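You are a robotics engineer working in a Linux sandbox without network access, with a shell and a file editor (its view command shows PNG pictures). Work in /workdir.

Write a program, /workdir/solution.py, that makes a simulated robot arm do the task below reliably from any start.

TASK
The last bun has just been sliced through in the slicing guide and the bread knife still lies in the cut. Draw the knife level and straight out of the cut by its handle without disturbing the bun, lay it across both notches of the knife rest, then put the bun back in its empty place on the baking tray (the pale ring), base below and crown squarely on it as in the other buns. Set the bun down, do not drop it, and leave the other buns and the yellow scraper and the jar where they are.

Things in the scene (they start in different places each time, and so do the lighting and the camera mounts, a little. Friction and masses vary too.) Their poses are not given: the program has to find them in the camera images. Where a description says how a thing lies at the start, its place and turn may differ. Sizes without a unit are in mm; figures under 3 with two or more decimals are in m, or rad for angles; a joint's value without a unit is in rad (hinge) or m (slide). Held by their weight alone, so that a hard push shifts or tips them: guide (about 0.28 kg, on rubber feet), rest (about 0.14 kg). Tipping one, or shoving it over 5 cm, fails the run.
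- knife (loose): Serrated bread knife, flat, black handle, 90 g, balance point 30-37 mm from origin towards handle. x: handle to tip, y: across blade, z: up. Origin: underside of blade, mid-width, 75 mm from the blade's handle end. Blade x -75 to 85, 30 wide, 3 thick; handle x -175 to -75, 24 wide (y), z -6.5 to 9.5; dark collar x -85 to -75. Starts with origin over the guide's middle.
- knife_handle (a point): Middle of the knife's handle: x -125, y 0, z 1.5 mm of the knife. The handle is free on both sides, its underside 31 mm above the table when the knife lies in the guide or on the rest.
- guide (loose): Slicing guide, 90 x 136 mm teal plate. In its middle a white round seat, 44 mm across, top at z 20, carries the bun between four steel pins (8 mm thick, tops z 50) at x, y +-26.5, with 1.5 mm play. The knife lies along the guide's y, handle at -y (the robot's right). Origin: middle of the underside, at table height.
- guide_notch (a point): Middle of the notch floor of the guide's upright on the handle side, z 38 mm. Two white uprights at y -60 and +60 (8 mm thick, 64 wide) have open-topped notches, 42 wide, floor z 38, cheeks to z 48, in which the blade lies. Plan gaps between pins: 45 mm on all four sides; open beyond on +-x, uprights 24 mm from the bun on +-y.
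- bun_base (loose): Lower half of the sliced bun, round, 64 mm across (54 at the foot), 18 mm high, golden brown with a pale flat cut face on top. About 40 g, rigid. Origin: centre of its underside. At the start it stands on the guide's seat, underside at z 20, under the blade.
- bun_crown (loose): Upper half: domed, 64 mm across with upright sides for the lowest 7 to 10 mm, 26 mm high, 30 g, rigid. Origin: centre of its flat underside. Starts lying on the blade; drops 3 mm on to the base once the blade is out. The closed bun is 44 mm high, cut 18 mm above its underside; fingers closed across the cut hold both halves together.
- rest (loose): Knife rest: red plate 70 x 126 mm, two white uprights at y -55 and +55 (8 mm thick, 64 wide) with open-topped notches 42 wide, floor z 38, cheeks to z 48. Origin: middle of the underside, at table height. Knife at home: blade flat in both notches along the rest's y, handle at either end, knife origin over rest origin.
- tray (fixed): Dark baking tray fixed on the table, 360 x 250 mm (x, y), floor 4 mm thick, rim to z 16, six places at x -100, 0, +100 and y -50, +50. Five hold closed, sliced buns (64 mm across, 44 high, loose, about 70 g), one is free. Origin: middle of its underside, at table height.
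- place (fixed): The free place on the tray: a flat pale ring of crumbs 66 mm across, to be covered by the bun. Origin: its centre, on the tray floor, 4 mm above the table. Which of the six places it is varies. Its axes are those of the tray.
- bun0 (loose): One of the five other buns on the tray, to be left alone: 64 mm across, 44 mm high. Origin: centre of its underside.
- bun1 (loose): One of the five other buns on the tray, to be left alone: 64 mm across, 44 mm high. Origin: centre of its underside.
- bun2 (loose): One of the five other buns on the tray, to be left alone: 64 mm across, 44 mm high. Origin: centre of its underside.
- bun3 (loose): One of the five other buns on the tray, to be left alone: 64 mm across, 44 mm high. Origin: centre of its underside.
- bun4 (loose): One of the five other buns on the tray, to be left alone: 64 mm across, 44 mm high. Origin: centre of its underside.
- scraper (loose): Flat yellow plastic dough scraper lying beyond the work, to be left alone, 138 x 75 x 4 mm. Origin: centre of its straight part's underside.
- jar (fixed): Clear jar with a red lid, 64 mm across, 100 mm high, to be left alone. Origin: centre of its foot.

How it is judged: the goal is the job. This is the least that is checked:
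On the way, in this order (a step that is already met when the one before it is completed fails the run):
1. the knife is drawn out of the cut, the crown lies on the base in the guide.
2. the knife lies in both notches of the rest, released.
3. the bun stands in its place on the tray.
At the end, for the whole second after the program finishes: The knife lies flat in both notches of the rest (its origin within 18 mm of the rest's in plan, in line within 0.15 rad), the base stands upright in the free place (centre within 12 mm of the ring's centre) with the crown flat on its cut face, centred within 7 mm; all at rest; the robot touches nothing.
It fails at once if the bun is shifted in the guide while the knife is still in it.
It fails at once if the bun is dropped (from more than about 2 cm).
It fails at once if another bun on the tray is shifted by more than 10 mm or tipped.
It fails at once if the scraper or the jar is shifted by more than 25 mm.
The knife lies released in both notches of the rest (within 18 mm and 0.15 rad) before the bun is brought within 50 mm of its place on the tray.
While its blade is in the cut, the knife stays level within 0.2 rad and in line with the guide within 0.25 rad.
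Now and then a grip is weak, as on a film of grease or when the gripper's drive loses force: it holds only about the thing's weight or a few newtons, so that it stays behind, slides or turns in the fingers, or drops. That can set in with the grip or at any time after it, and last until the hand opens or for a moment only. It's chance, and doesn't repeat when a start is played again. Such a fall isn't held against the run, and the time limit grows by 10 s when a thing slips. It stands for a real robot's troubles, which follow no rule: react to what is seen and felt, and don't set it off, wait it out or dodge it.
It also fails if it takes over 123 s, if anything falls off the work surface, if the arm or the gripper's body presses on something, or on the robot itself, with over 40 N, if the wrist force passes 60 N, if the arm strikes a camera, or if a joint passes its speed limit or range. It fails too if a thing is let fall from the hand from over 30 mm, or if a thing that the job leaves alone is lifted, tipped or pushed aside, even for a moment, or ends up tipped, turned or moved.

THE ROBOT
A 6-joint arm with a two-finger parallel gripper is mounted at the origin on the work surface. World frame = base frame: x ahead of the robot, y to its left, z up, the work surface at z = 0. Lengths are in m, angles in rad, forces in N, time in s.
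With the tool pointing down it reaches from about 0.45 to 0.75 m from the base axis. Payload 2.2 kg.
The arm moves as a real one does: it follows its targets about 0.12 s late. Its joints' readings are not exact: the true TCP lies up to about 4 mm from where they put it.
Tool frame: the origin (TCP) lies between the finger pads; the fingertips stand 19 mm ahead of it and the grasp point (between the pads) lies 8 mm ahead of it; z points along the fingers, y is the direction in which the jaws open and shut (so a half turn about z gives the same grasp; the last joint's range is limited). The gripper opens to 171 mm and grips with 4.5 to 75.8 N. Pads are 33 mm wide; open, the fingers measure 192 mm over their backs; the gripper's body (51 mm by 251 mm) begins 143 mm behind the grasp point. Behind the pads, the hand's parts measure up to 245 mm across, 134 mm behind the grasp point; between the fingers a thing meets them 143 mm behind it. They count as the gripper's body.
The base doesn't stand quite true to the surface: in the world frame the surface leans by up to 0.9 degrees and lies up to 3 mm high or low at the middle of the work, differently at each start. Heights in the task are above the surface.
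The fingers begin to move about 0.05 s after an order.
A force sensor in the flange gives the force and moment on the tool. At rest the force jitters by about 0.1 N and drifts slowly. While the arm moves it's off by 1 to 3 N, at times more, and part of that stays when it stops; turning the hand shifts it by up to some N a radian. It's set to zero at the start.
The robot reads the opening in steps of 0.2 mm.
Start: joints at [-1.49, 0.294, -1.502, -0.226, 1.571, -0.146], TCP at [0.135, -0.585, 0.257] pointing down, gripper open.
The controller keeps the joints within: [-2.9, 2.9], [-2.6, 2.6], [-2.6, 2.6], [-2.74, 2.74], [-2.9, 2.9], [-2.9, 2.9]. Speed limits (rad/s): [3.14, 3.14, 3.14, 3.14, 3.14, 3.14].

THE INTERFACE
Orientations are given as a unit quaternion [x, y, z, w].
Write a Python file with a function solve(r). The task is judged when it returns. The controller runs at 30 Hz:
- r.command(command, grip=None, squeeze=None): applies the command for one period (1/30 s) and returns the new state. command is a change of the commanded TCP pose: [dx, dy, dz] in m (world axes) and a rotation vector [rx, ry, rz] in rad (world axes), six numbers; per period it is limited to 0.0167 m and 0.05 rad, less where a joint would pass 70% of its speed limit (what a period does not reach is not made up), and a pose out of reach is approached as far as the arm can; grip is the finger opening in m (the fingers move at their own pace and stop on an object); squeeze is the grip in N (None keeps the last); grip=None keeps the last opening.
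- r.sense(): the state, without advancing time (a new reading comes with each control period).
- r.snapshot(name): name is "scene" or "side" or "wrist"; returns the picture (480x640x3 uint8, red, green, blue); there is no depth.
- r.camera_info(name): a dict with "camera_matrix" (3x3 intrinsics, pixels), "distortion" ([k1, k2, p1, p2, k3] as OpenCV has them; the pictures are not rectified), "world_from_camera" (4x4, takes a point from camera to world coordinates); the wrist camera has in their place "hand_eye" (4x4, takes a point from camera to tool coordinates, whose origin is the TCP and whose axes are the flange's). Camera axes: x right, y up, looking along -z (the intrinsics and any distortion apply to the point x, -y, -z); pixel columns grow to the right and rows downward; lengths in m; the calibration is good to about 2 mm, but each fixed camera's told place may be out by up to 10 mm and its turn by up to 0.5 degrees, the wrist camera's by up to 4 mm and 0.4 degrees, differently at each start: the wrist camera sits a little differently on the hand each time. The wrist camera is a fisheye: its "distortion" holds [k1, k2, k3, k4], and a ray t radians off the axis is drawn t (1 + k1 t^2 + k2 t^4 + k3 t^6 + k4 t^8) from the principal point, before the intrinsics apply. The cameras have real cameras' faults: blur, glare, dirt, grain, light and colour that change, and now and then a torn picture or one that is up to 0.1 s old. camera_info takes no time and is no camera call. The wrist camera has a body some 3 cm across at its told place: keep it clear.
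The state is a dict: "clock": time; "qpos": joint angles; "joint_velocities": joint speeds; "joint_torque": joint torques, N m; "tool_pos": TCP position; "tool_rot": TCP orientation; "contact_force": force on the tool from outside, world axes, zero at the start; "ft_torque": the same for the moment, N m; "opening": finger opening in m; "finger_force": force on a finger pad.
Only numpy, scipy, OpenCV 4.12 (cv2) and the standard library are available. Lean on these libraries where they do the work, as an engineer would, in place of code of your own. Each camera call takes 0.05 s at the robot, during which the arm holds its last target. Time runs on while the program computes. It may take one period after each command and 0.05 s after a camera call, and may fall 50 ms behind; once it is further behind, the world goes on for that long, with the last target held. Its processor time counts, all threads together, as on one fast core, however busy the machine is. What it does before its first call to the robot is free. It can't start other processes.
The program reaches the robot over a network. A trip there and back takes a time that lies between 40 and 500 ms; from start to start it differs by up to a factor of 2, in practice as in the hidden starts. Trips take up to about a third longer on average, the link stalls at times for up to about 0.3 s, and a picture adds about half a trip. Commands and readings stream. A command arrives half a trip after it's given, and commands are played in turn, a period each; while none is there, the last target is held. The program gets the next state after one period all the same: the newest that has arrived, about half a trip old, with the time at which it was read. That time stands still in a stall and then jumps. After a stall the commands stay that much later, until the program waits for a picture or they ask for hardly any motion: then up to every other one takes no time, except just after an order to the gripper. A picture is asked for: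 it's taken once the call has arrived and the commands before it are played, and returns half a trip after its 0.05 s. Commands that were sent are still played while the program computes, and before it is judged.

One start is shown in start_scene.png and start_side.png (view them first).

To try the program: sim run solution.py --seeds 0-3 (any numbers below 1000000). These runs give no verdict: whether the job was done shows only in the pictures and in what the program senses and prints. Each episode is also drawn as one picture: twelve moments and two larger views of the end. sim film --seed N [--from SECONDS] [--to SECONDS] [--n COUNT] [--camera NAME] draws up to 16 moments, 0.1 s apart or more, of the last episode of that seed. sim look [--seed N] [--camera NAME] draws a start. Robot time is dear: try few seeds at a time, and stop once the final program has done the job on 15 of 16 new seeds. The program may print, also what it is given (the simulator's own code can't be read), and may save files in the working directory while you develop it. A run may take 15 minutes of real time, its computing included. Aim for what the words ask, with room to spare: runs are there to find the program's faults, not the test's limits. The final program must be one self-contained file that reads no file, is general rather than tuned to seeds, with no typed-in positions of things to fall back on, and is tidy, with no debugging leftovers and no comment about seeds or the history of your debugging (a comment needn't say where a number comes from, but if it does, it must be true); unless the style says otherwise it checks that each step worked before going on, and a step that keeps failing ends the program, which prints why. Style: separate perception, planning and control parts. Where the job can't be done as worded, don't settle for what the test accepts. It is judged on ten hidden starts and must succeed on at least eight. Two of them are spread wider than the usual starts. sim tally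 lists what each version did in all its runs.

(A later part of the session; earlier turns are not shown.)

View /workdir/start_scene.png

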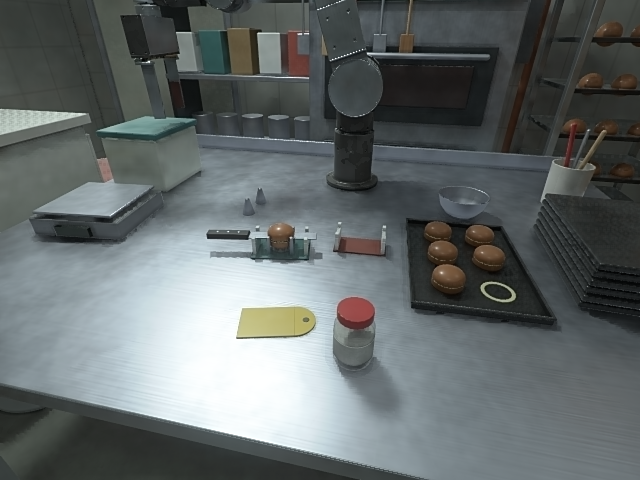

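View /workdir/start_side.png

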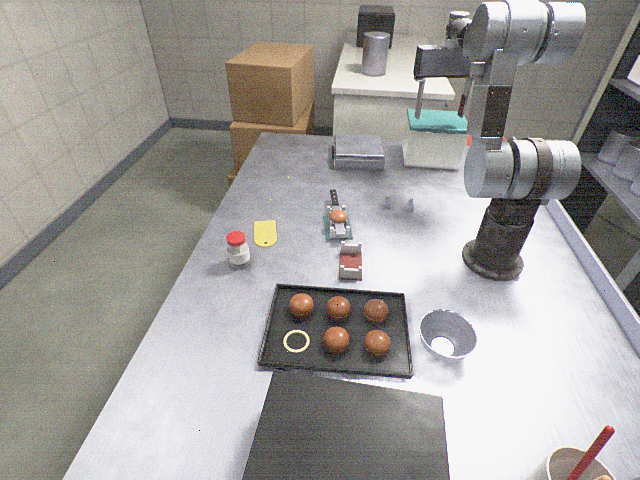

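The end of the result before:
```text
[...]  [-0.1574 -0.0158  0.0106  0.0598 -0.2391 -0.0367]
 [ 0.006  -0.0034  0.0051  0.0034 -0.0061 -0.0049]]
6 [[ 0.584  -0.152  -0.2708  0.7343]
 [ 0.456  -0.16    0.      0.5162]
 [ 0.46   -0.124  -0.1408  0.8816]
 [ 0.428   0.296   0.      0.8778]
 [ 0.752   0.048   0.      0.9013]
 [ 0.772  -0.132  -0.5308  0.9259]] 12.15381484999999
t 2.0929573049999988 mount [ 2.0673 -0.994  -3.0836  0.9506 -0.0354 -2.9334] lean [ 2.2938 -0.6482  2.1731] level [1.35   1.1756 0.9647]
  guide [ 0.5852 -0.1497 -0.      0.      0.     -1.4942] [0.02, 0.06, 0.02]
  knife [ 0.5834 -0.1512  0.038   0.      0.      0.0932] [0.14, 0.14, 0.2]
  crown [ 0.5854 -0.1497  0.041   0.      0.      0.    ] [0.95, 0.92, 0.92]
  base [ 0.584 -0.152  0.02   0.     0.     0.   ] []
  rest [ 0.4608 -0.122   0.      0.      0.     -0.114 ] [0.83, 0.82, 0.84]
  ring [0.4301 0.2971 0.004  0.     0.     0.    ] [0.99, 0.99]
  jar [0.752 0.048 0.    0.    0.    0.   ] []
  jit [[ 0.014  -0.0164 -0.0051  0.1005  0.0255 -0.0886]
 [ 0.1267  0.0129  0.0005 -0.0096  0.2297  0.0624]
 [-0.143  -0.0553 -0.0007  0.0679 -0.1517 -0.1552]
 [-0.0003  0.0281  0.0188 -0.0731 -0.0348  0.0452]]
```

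View /workdir/dev/o2.png

```bash
cd /workdir; cat > dev/kin.py <<'E'
import numpy as np,pickle
from scipy.optimize import least_squares
from scipy.spatial.transform import Rotation as R
np.set_printoptions(precision=4,suppress=True,linewidth=200)
L=[]
for k in (0,1): L+=pickle.load(open(f'dev/data/s{k}.pkl','rb'))[1][::3]
q=np.array([s['qpos'] for s in L]);P=np.array([s['tool_pos'] for s in L]);Z=np.array([R.from_quat(s['tool_rot']).as_matrix()[:,2] for s in L])
def fk(p,q):
    h,a,b,c,d,e,f=p
    a1=q[:,1];a2=q[:,1]-q[:,2];a3=a2+q[:,3]
    r=a*np.sin(a1)+b*np.sin(a2)+c*np.sin(a3)+f; z=h+a*np.cos(a1)+b*np.cos(a2)+c*np.cos(a3)
    return np.c_[r*np.cos(q[:,0])-d*np.sin(q[:,0]),r*np.sin(q[:,0])+d*np.cos(q[:,0]),z]
s=least_squares(lambda p:(fk(p,q)+p[5]*Z-P).ravel(),[.3,.3,.3,.1,0,.3,0]);print(s.x,np.abs(s.fun).max())
print((q[:,1]-q[:,2]+q[:,3])[::20])
for k in (1,2):
  log=pickle.load(open(f'dev/data/s{k}.pkl','rb'))[1]
  for s in log[-80::3]: print(round(s['clock'],2),s['tool_pos'],s['contact_force'],s['ft_torque'])
E
python3 dev/kin.py
```

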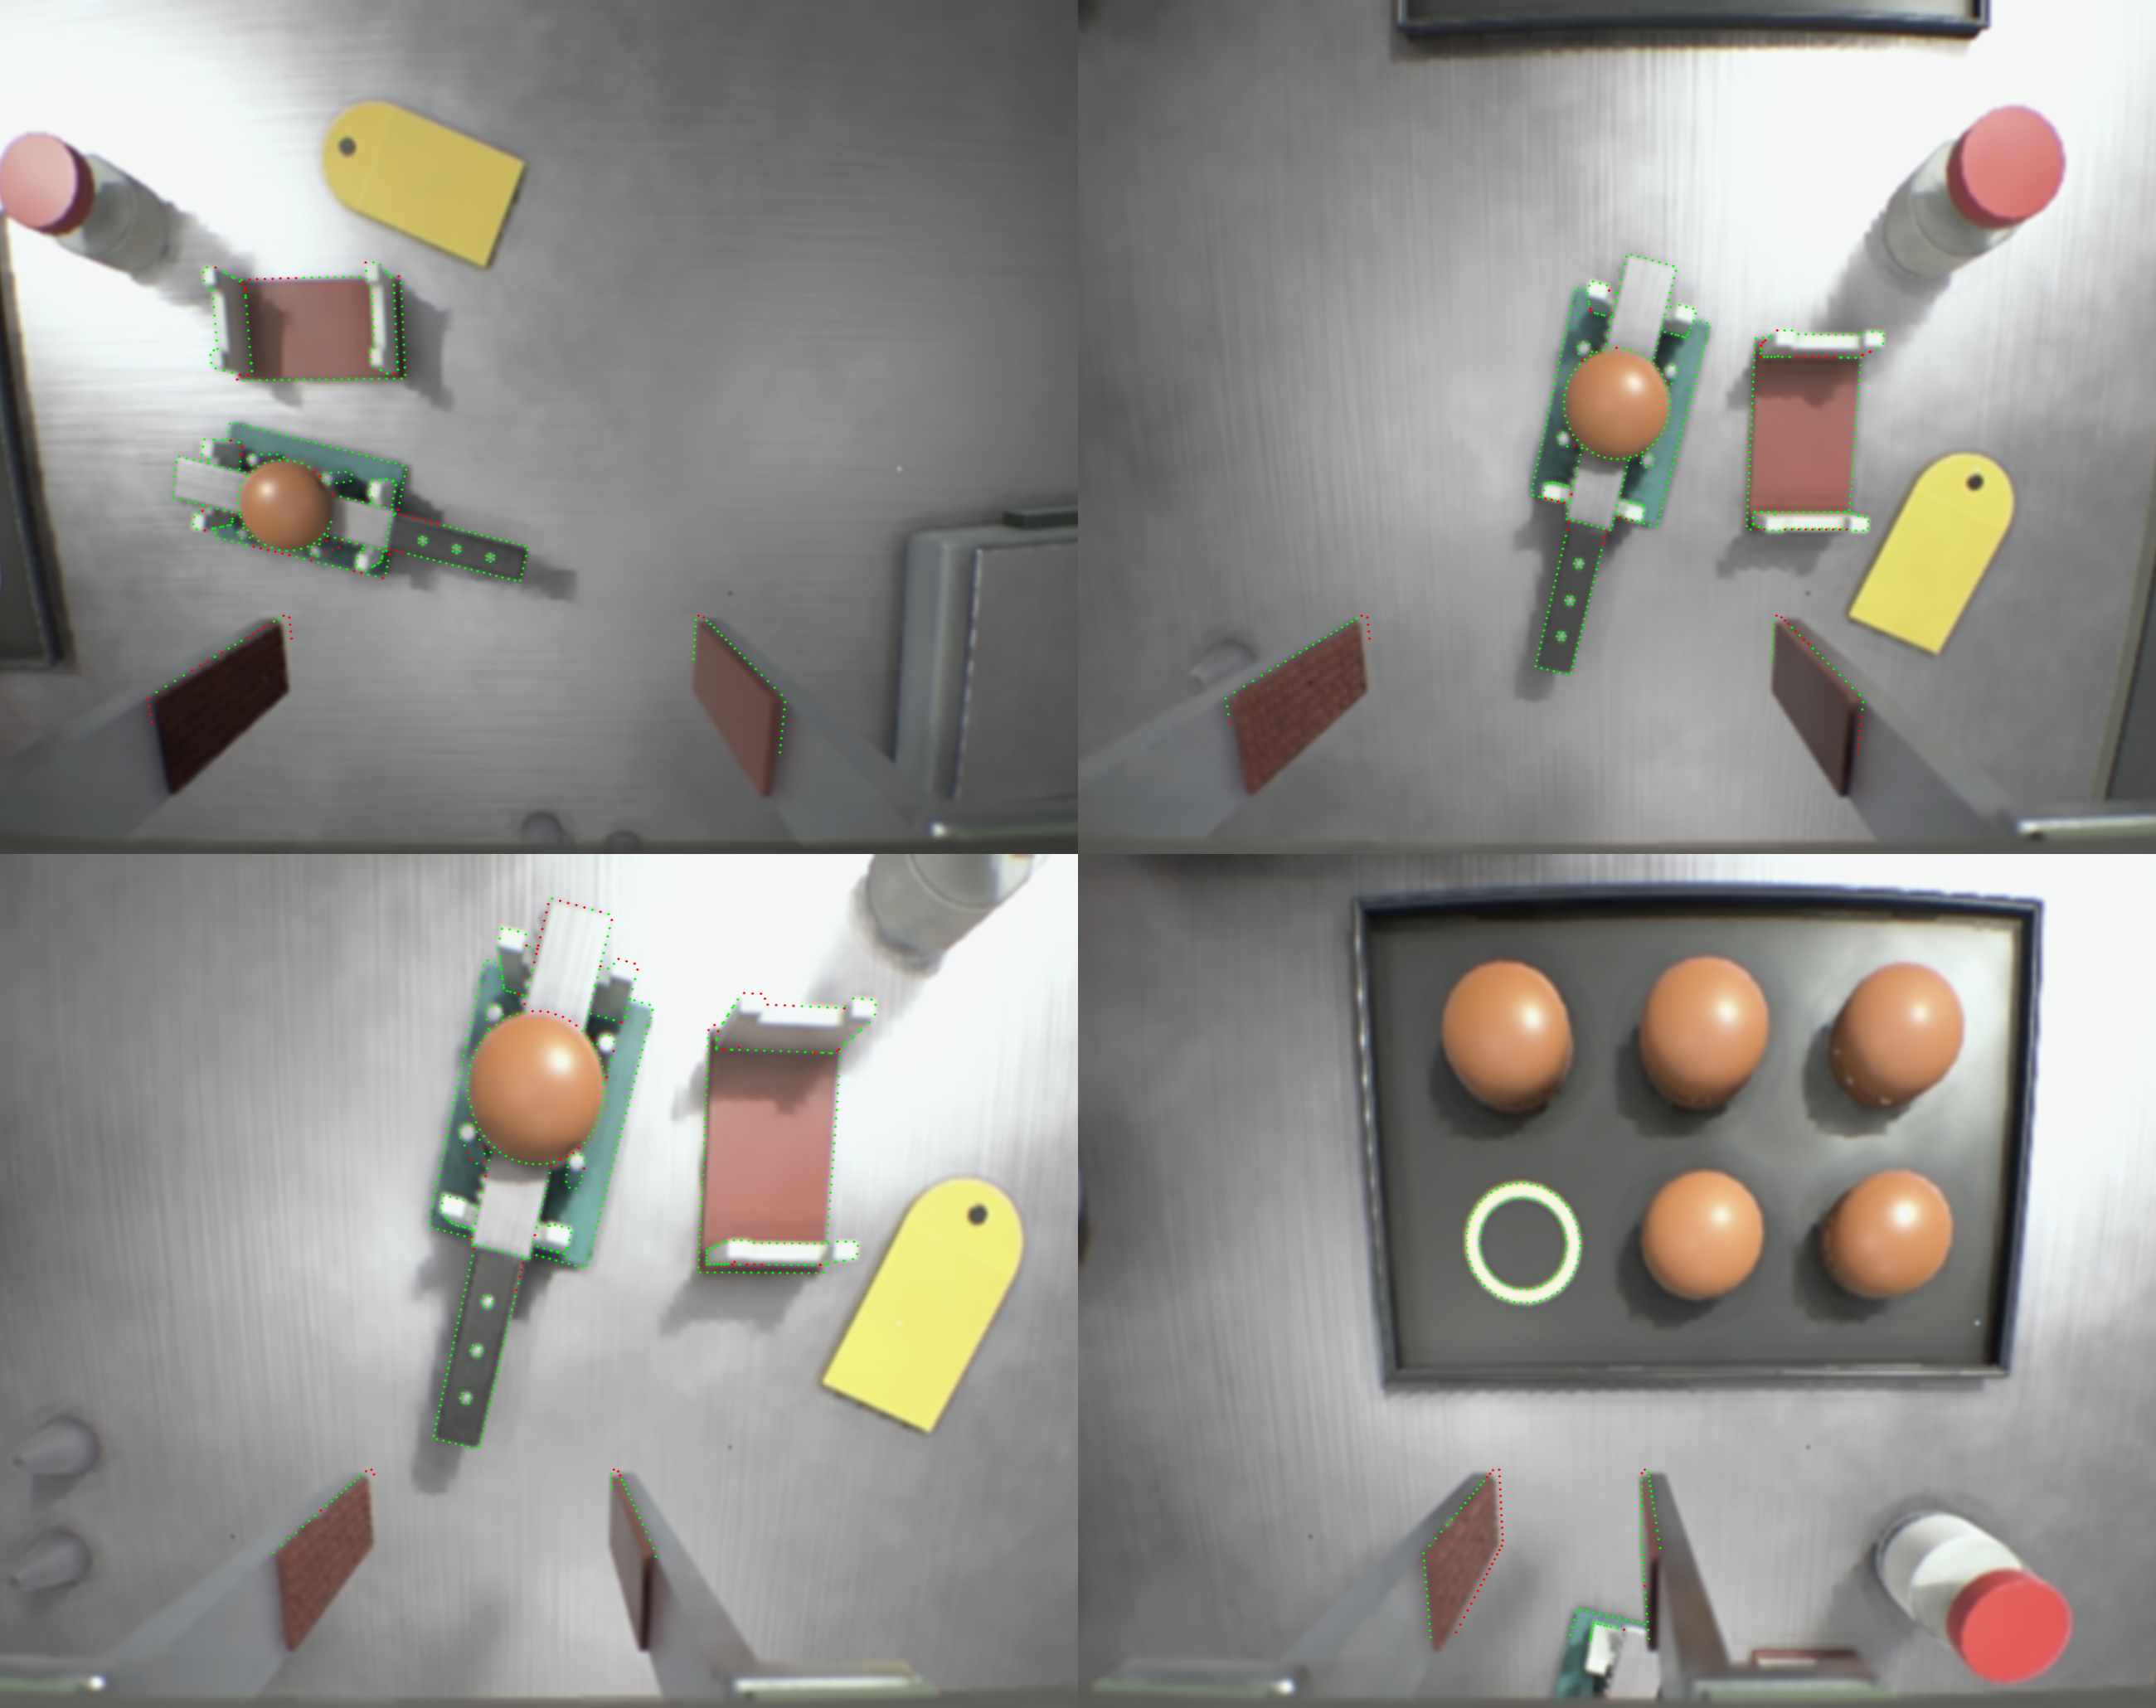

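```text
[ 0.3192  0.3147  0.2872  0.2224  0.0874  0.2986 -0.    ] 4.6018966415317664e-11
[1.5864 1.5569 1.5592 1.5632 1.5584 1.5576 1.5754 1.5695 1.5723 1.5699 1.5693]
6.19 [ 0.5475 -0.1542  0.2052] [ -7.2021 -18.9558  -0.3483] [-0.6014  0.2271  0.203 ]
6.97 [ 0.5499 -0.1496  0.2002] [ -6.4266 -18.0322  -0.1876] [-0.5922  0.2185  0.1896]
7.08 [ 0.5499 -0.1496  0.2002] [ -6.3895 -18.1516  -0.2389] [-0.6031  0.2207  0.1807]
7.17 [ 0.5498 -0.1496  0.2002] [ -6.434  -18.1057  -0.1085] [-0.5939  0.2144  0.1839]
7.26 [ 0.5498 -0.1496  0.2002] [ -6.6302 -18.1888  -0.3331] [-0.5918  0.2127  0.1865]
7.38 [ 0.5499 -0.1496  0.2004] [ -5.7332 -18.2831  -0.4554] [-0.6131  0.2097  0.1896]
7.47 [ 0.5501 -0.1497  0.2005] [ -6.0779 -17.8656  -0.7947] [-0.5711  0.2264  0.1868]
7.58 [ 0.5521 -0.1544  0.1989] [ -5.3252 -16.1044   1.2623] [-0.4344  0.1564  0.188 ]
7.67 [ 0.5516 -0.1655  0.1874] [ -6.5142 -16.8722  -0.3905] [-0.4988  0.2033  0.1742]
7.78 [ 0.5504 -0.1827  0.168 ] [ -6.2001 -17.1826  -0.3131] [-0.5609  0.1991  0.1754]
8.57 [ 0.5503 -0.2198  0.1312] [ -6.5098 -18.532    0.118 ] [-0.6238  0.235   0.1879]
8.68 [ 0.5503 -0.2198  0.1312] [ -6.6911 -18.7606  -0.2191] [-0.6134  0.2193  0.1895]
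8.78 [ 0.5503 -0.2197  0.1312] [ -5.9235 -18.7292  -0.1845] [-0.6134  0.2244  0.1965]
8.87 [ 0.5503 -0.2197  0.1312] [ -6.5979 -18.6477  -0.1897] [-0.6125  0.2256  0.194 ]
8.97 [ 0.5503 -0.2197  0.1311] [ -6.3703 -19.2185   0.0808] [-0.6103  0.2188  0.1913]
9.07 [ 0.5502 -0.2197  0.1309] [ -6.8588 -19.5144  -0.2718] [-0.6643  0.238   0.1975]
9.16 [ 0.5495 -0.2159  0.13  ] [ -5.7254 -20.3228  -0.3206] [-0.8101  0.2116  0.187 ]
9.28 [ 0.5492 -0.198   0.1299] [ -5.972  -19.9594   0.3394] [-0.7717  0.205   0.1977]
9.35 [ 0.5497 -0.1804  0.1311] [ -4.8028 -19.9232  -1.1011] [-0.726   0.1519  0.1904]
9.45 [ 0.55   -0.1511  0.1324] [ -5.6728 -19.7415   0.3461] [-0.7214  0.1888  0.187 ]
9.57 [ 0.55   -0.1118  0.1338] [ -6.0847 -21.1215  -0.407 ] [-0.8677  0.2516  0.1861]
9.68 [ 0.5502 -0.0746  0.1348] [ -5.1172 -19.8995   0.666 ] [-0.6246  0.1867  0.2049]
9.77 [ 0.5501 -0.038   0.1359] [ -7.1298 -17.9187  -0.0269] [-0.6044  0.2431  0.1768]
9.87 [ 0.5504 -0.0056  0.1373] [ -6.7269 -22.4642  -1.1753] [-0.9883  0.2014  0.1812]
9.97 [0.5495 0.0353 0.1378] [ -8.255  -17.0262  -1.3356] [-0.4986  0.2539  0.1966]
10.07 [0.5498 0.0712 0.1395] [ -6.0351 -16.4414  -0.6574] [-0.506   0.1751  0.1921]
10.16 [0.5497 0.0978 0.1402] [ -6.4995 -16.8303  -1.4214] [-0.5308  0.2005  0.2026]
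5.9 [ 0.5485 -0.1526  0.2036] [-4.0965 -2.2032 -1.0973] [-0.0026  0.0287  0.0288]
6.61 [ 0.5499 -0.1496  0.2002] [-2.9654 -2.2904 -0.157 ] [0.0067 0.0356 0.0219]
6.71 [ 0.5499 -0.1496  0.2002] [-2.7934 -2.453  -0.1062] [-0.0006  0.0398  0.0233]
6.81 [ 0.5499 -0.1496  0.2002] [-2.8341 -1.9038  0.4836] [0.0041 0.0413 0.0167]
6.91 [ 0.5499 -0.1496  0.2003] [-2.8729 -2.4608  0.3369] [0.0043 0.0382 0.0127]
7.0 [ 0.5499 -0.1496  0.2004] [-2.9802 -2.5078  0.2407] [0.0033 0.0552 0.0227]
7.11 [ 0.5516 -0.1522  0.2   ] [-2.7188 -1.122   1.2484] [0.1763 0.0326 0.0265]
7.21 [ 0.5519 -0.1632  0.1902] [-1.951  -1.1304  0.7042] [0.0675 0.0074 0.0127]
7.3 [ 0.5504 -0.1759  0.1746] [-3.6434 -1.7567 -1.8351] [0.0681 0.1032 0.0266]
7.4 [ 0.5503 -0.1929  0.1578] [-3.0247 -2.7783 -1.1629] [-0.0496  0.0248  0.0259]
8.12 [ 0.5502 -0.2198  0.1312] [-2.9022 -3.1441 -1.1835] [-0.0261  0.0487  0.021 ]
8.22 [ 0.5503 -0.2197  0.1312] [-3.1063 -2.9005 -1.3548] [-0.0131  0.0437  0.0275]
8.32 [ 0.5503 -0.2197  0.1312] [-3.2797 -3.288  -1.3526] [-0.0216  0.0417  0.0152]
8.42 [ 0.5503 -0.2197  0.1312] [-3.1349 -3.1308 -1.3861] [-0.0224  0.0376  0.0222]
8.53 [ 0.5502 -0.2197  0.131 ] [-2.9489 -2.8575 -1.493 ] [-0.0142  0.0374  0.0221]
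8.63 [ 0.5498 -0.2174  0.1304] [-3.3477 -4.2219 -1.1706] [-0.1843  0.046   0.02  ]
8.73 [ 0.5492 -0.2058  0.1296] [-3.577  -3.9871 -1.9961] [-0.1934  0.0716  0.0254]
8.82 [ 0.5496 -0.1868  0.1308] [-3.9249 -3.9319 -1.502 ] [-0.1287  0.0312  0.0229]
8.93 [ 0.55   -0.1565  0.1322] [-1.9018 -4.5964 -0.7374] [-0.1148  0.0448  0.0183]
9.03 [ 0.5501 -0.1256  0.1333] [-1.8017 -3.2575 -1.2185] [-0.0806  0.0295  0.0144]
9.13 [ 0.5502 -0.0848  0.1346] [-2.9375 -3.8911 -2.0836] [-0.0645  0.0374  0.0265]
9.23 [ 0.5502 -0.0448  0.1359] [-2.5937 -2.7548 -1.2394] [-0.0188  0.0349  0.0189]
9.32 [ 0.5504 -0.011   0.137 ] [-3.8441 -4.3059 -1.174 ] [0.009  0.0541 0.0273]
9.42 [0.5501 0.0285 0.138 ] [-4.3024 -2.1816 -0.1278] [0.0346 0.039  0.0189]
9.53 [0.5498 0.0712 0.1395] [-3.2266 -2.8221  0.9562] [0.0589 0.0375 0.0157]
9.62 [0.5497 0.1002 0.1403] [-3.1623 -2.0856 -0.1947] [0.0941 0.0376 0.0152]
9.73 [0.5494 0.1265 0.1407] [-2.7754 -3.2646 -0.5144] [0.0379 0.038  0.0101]
```

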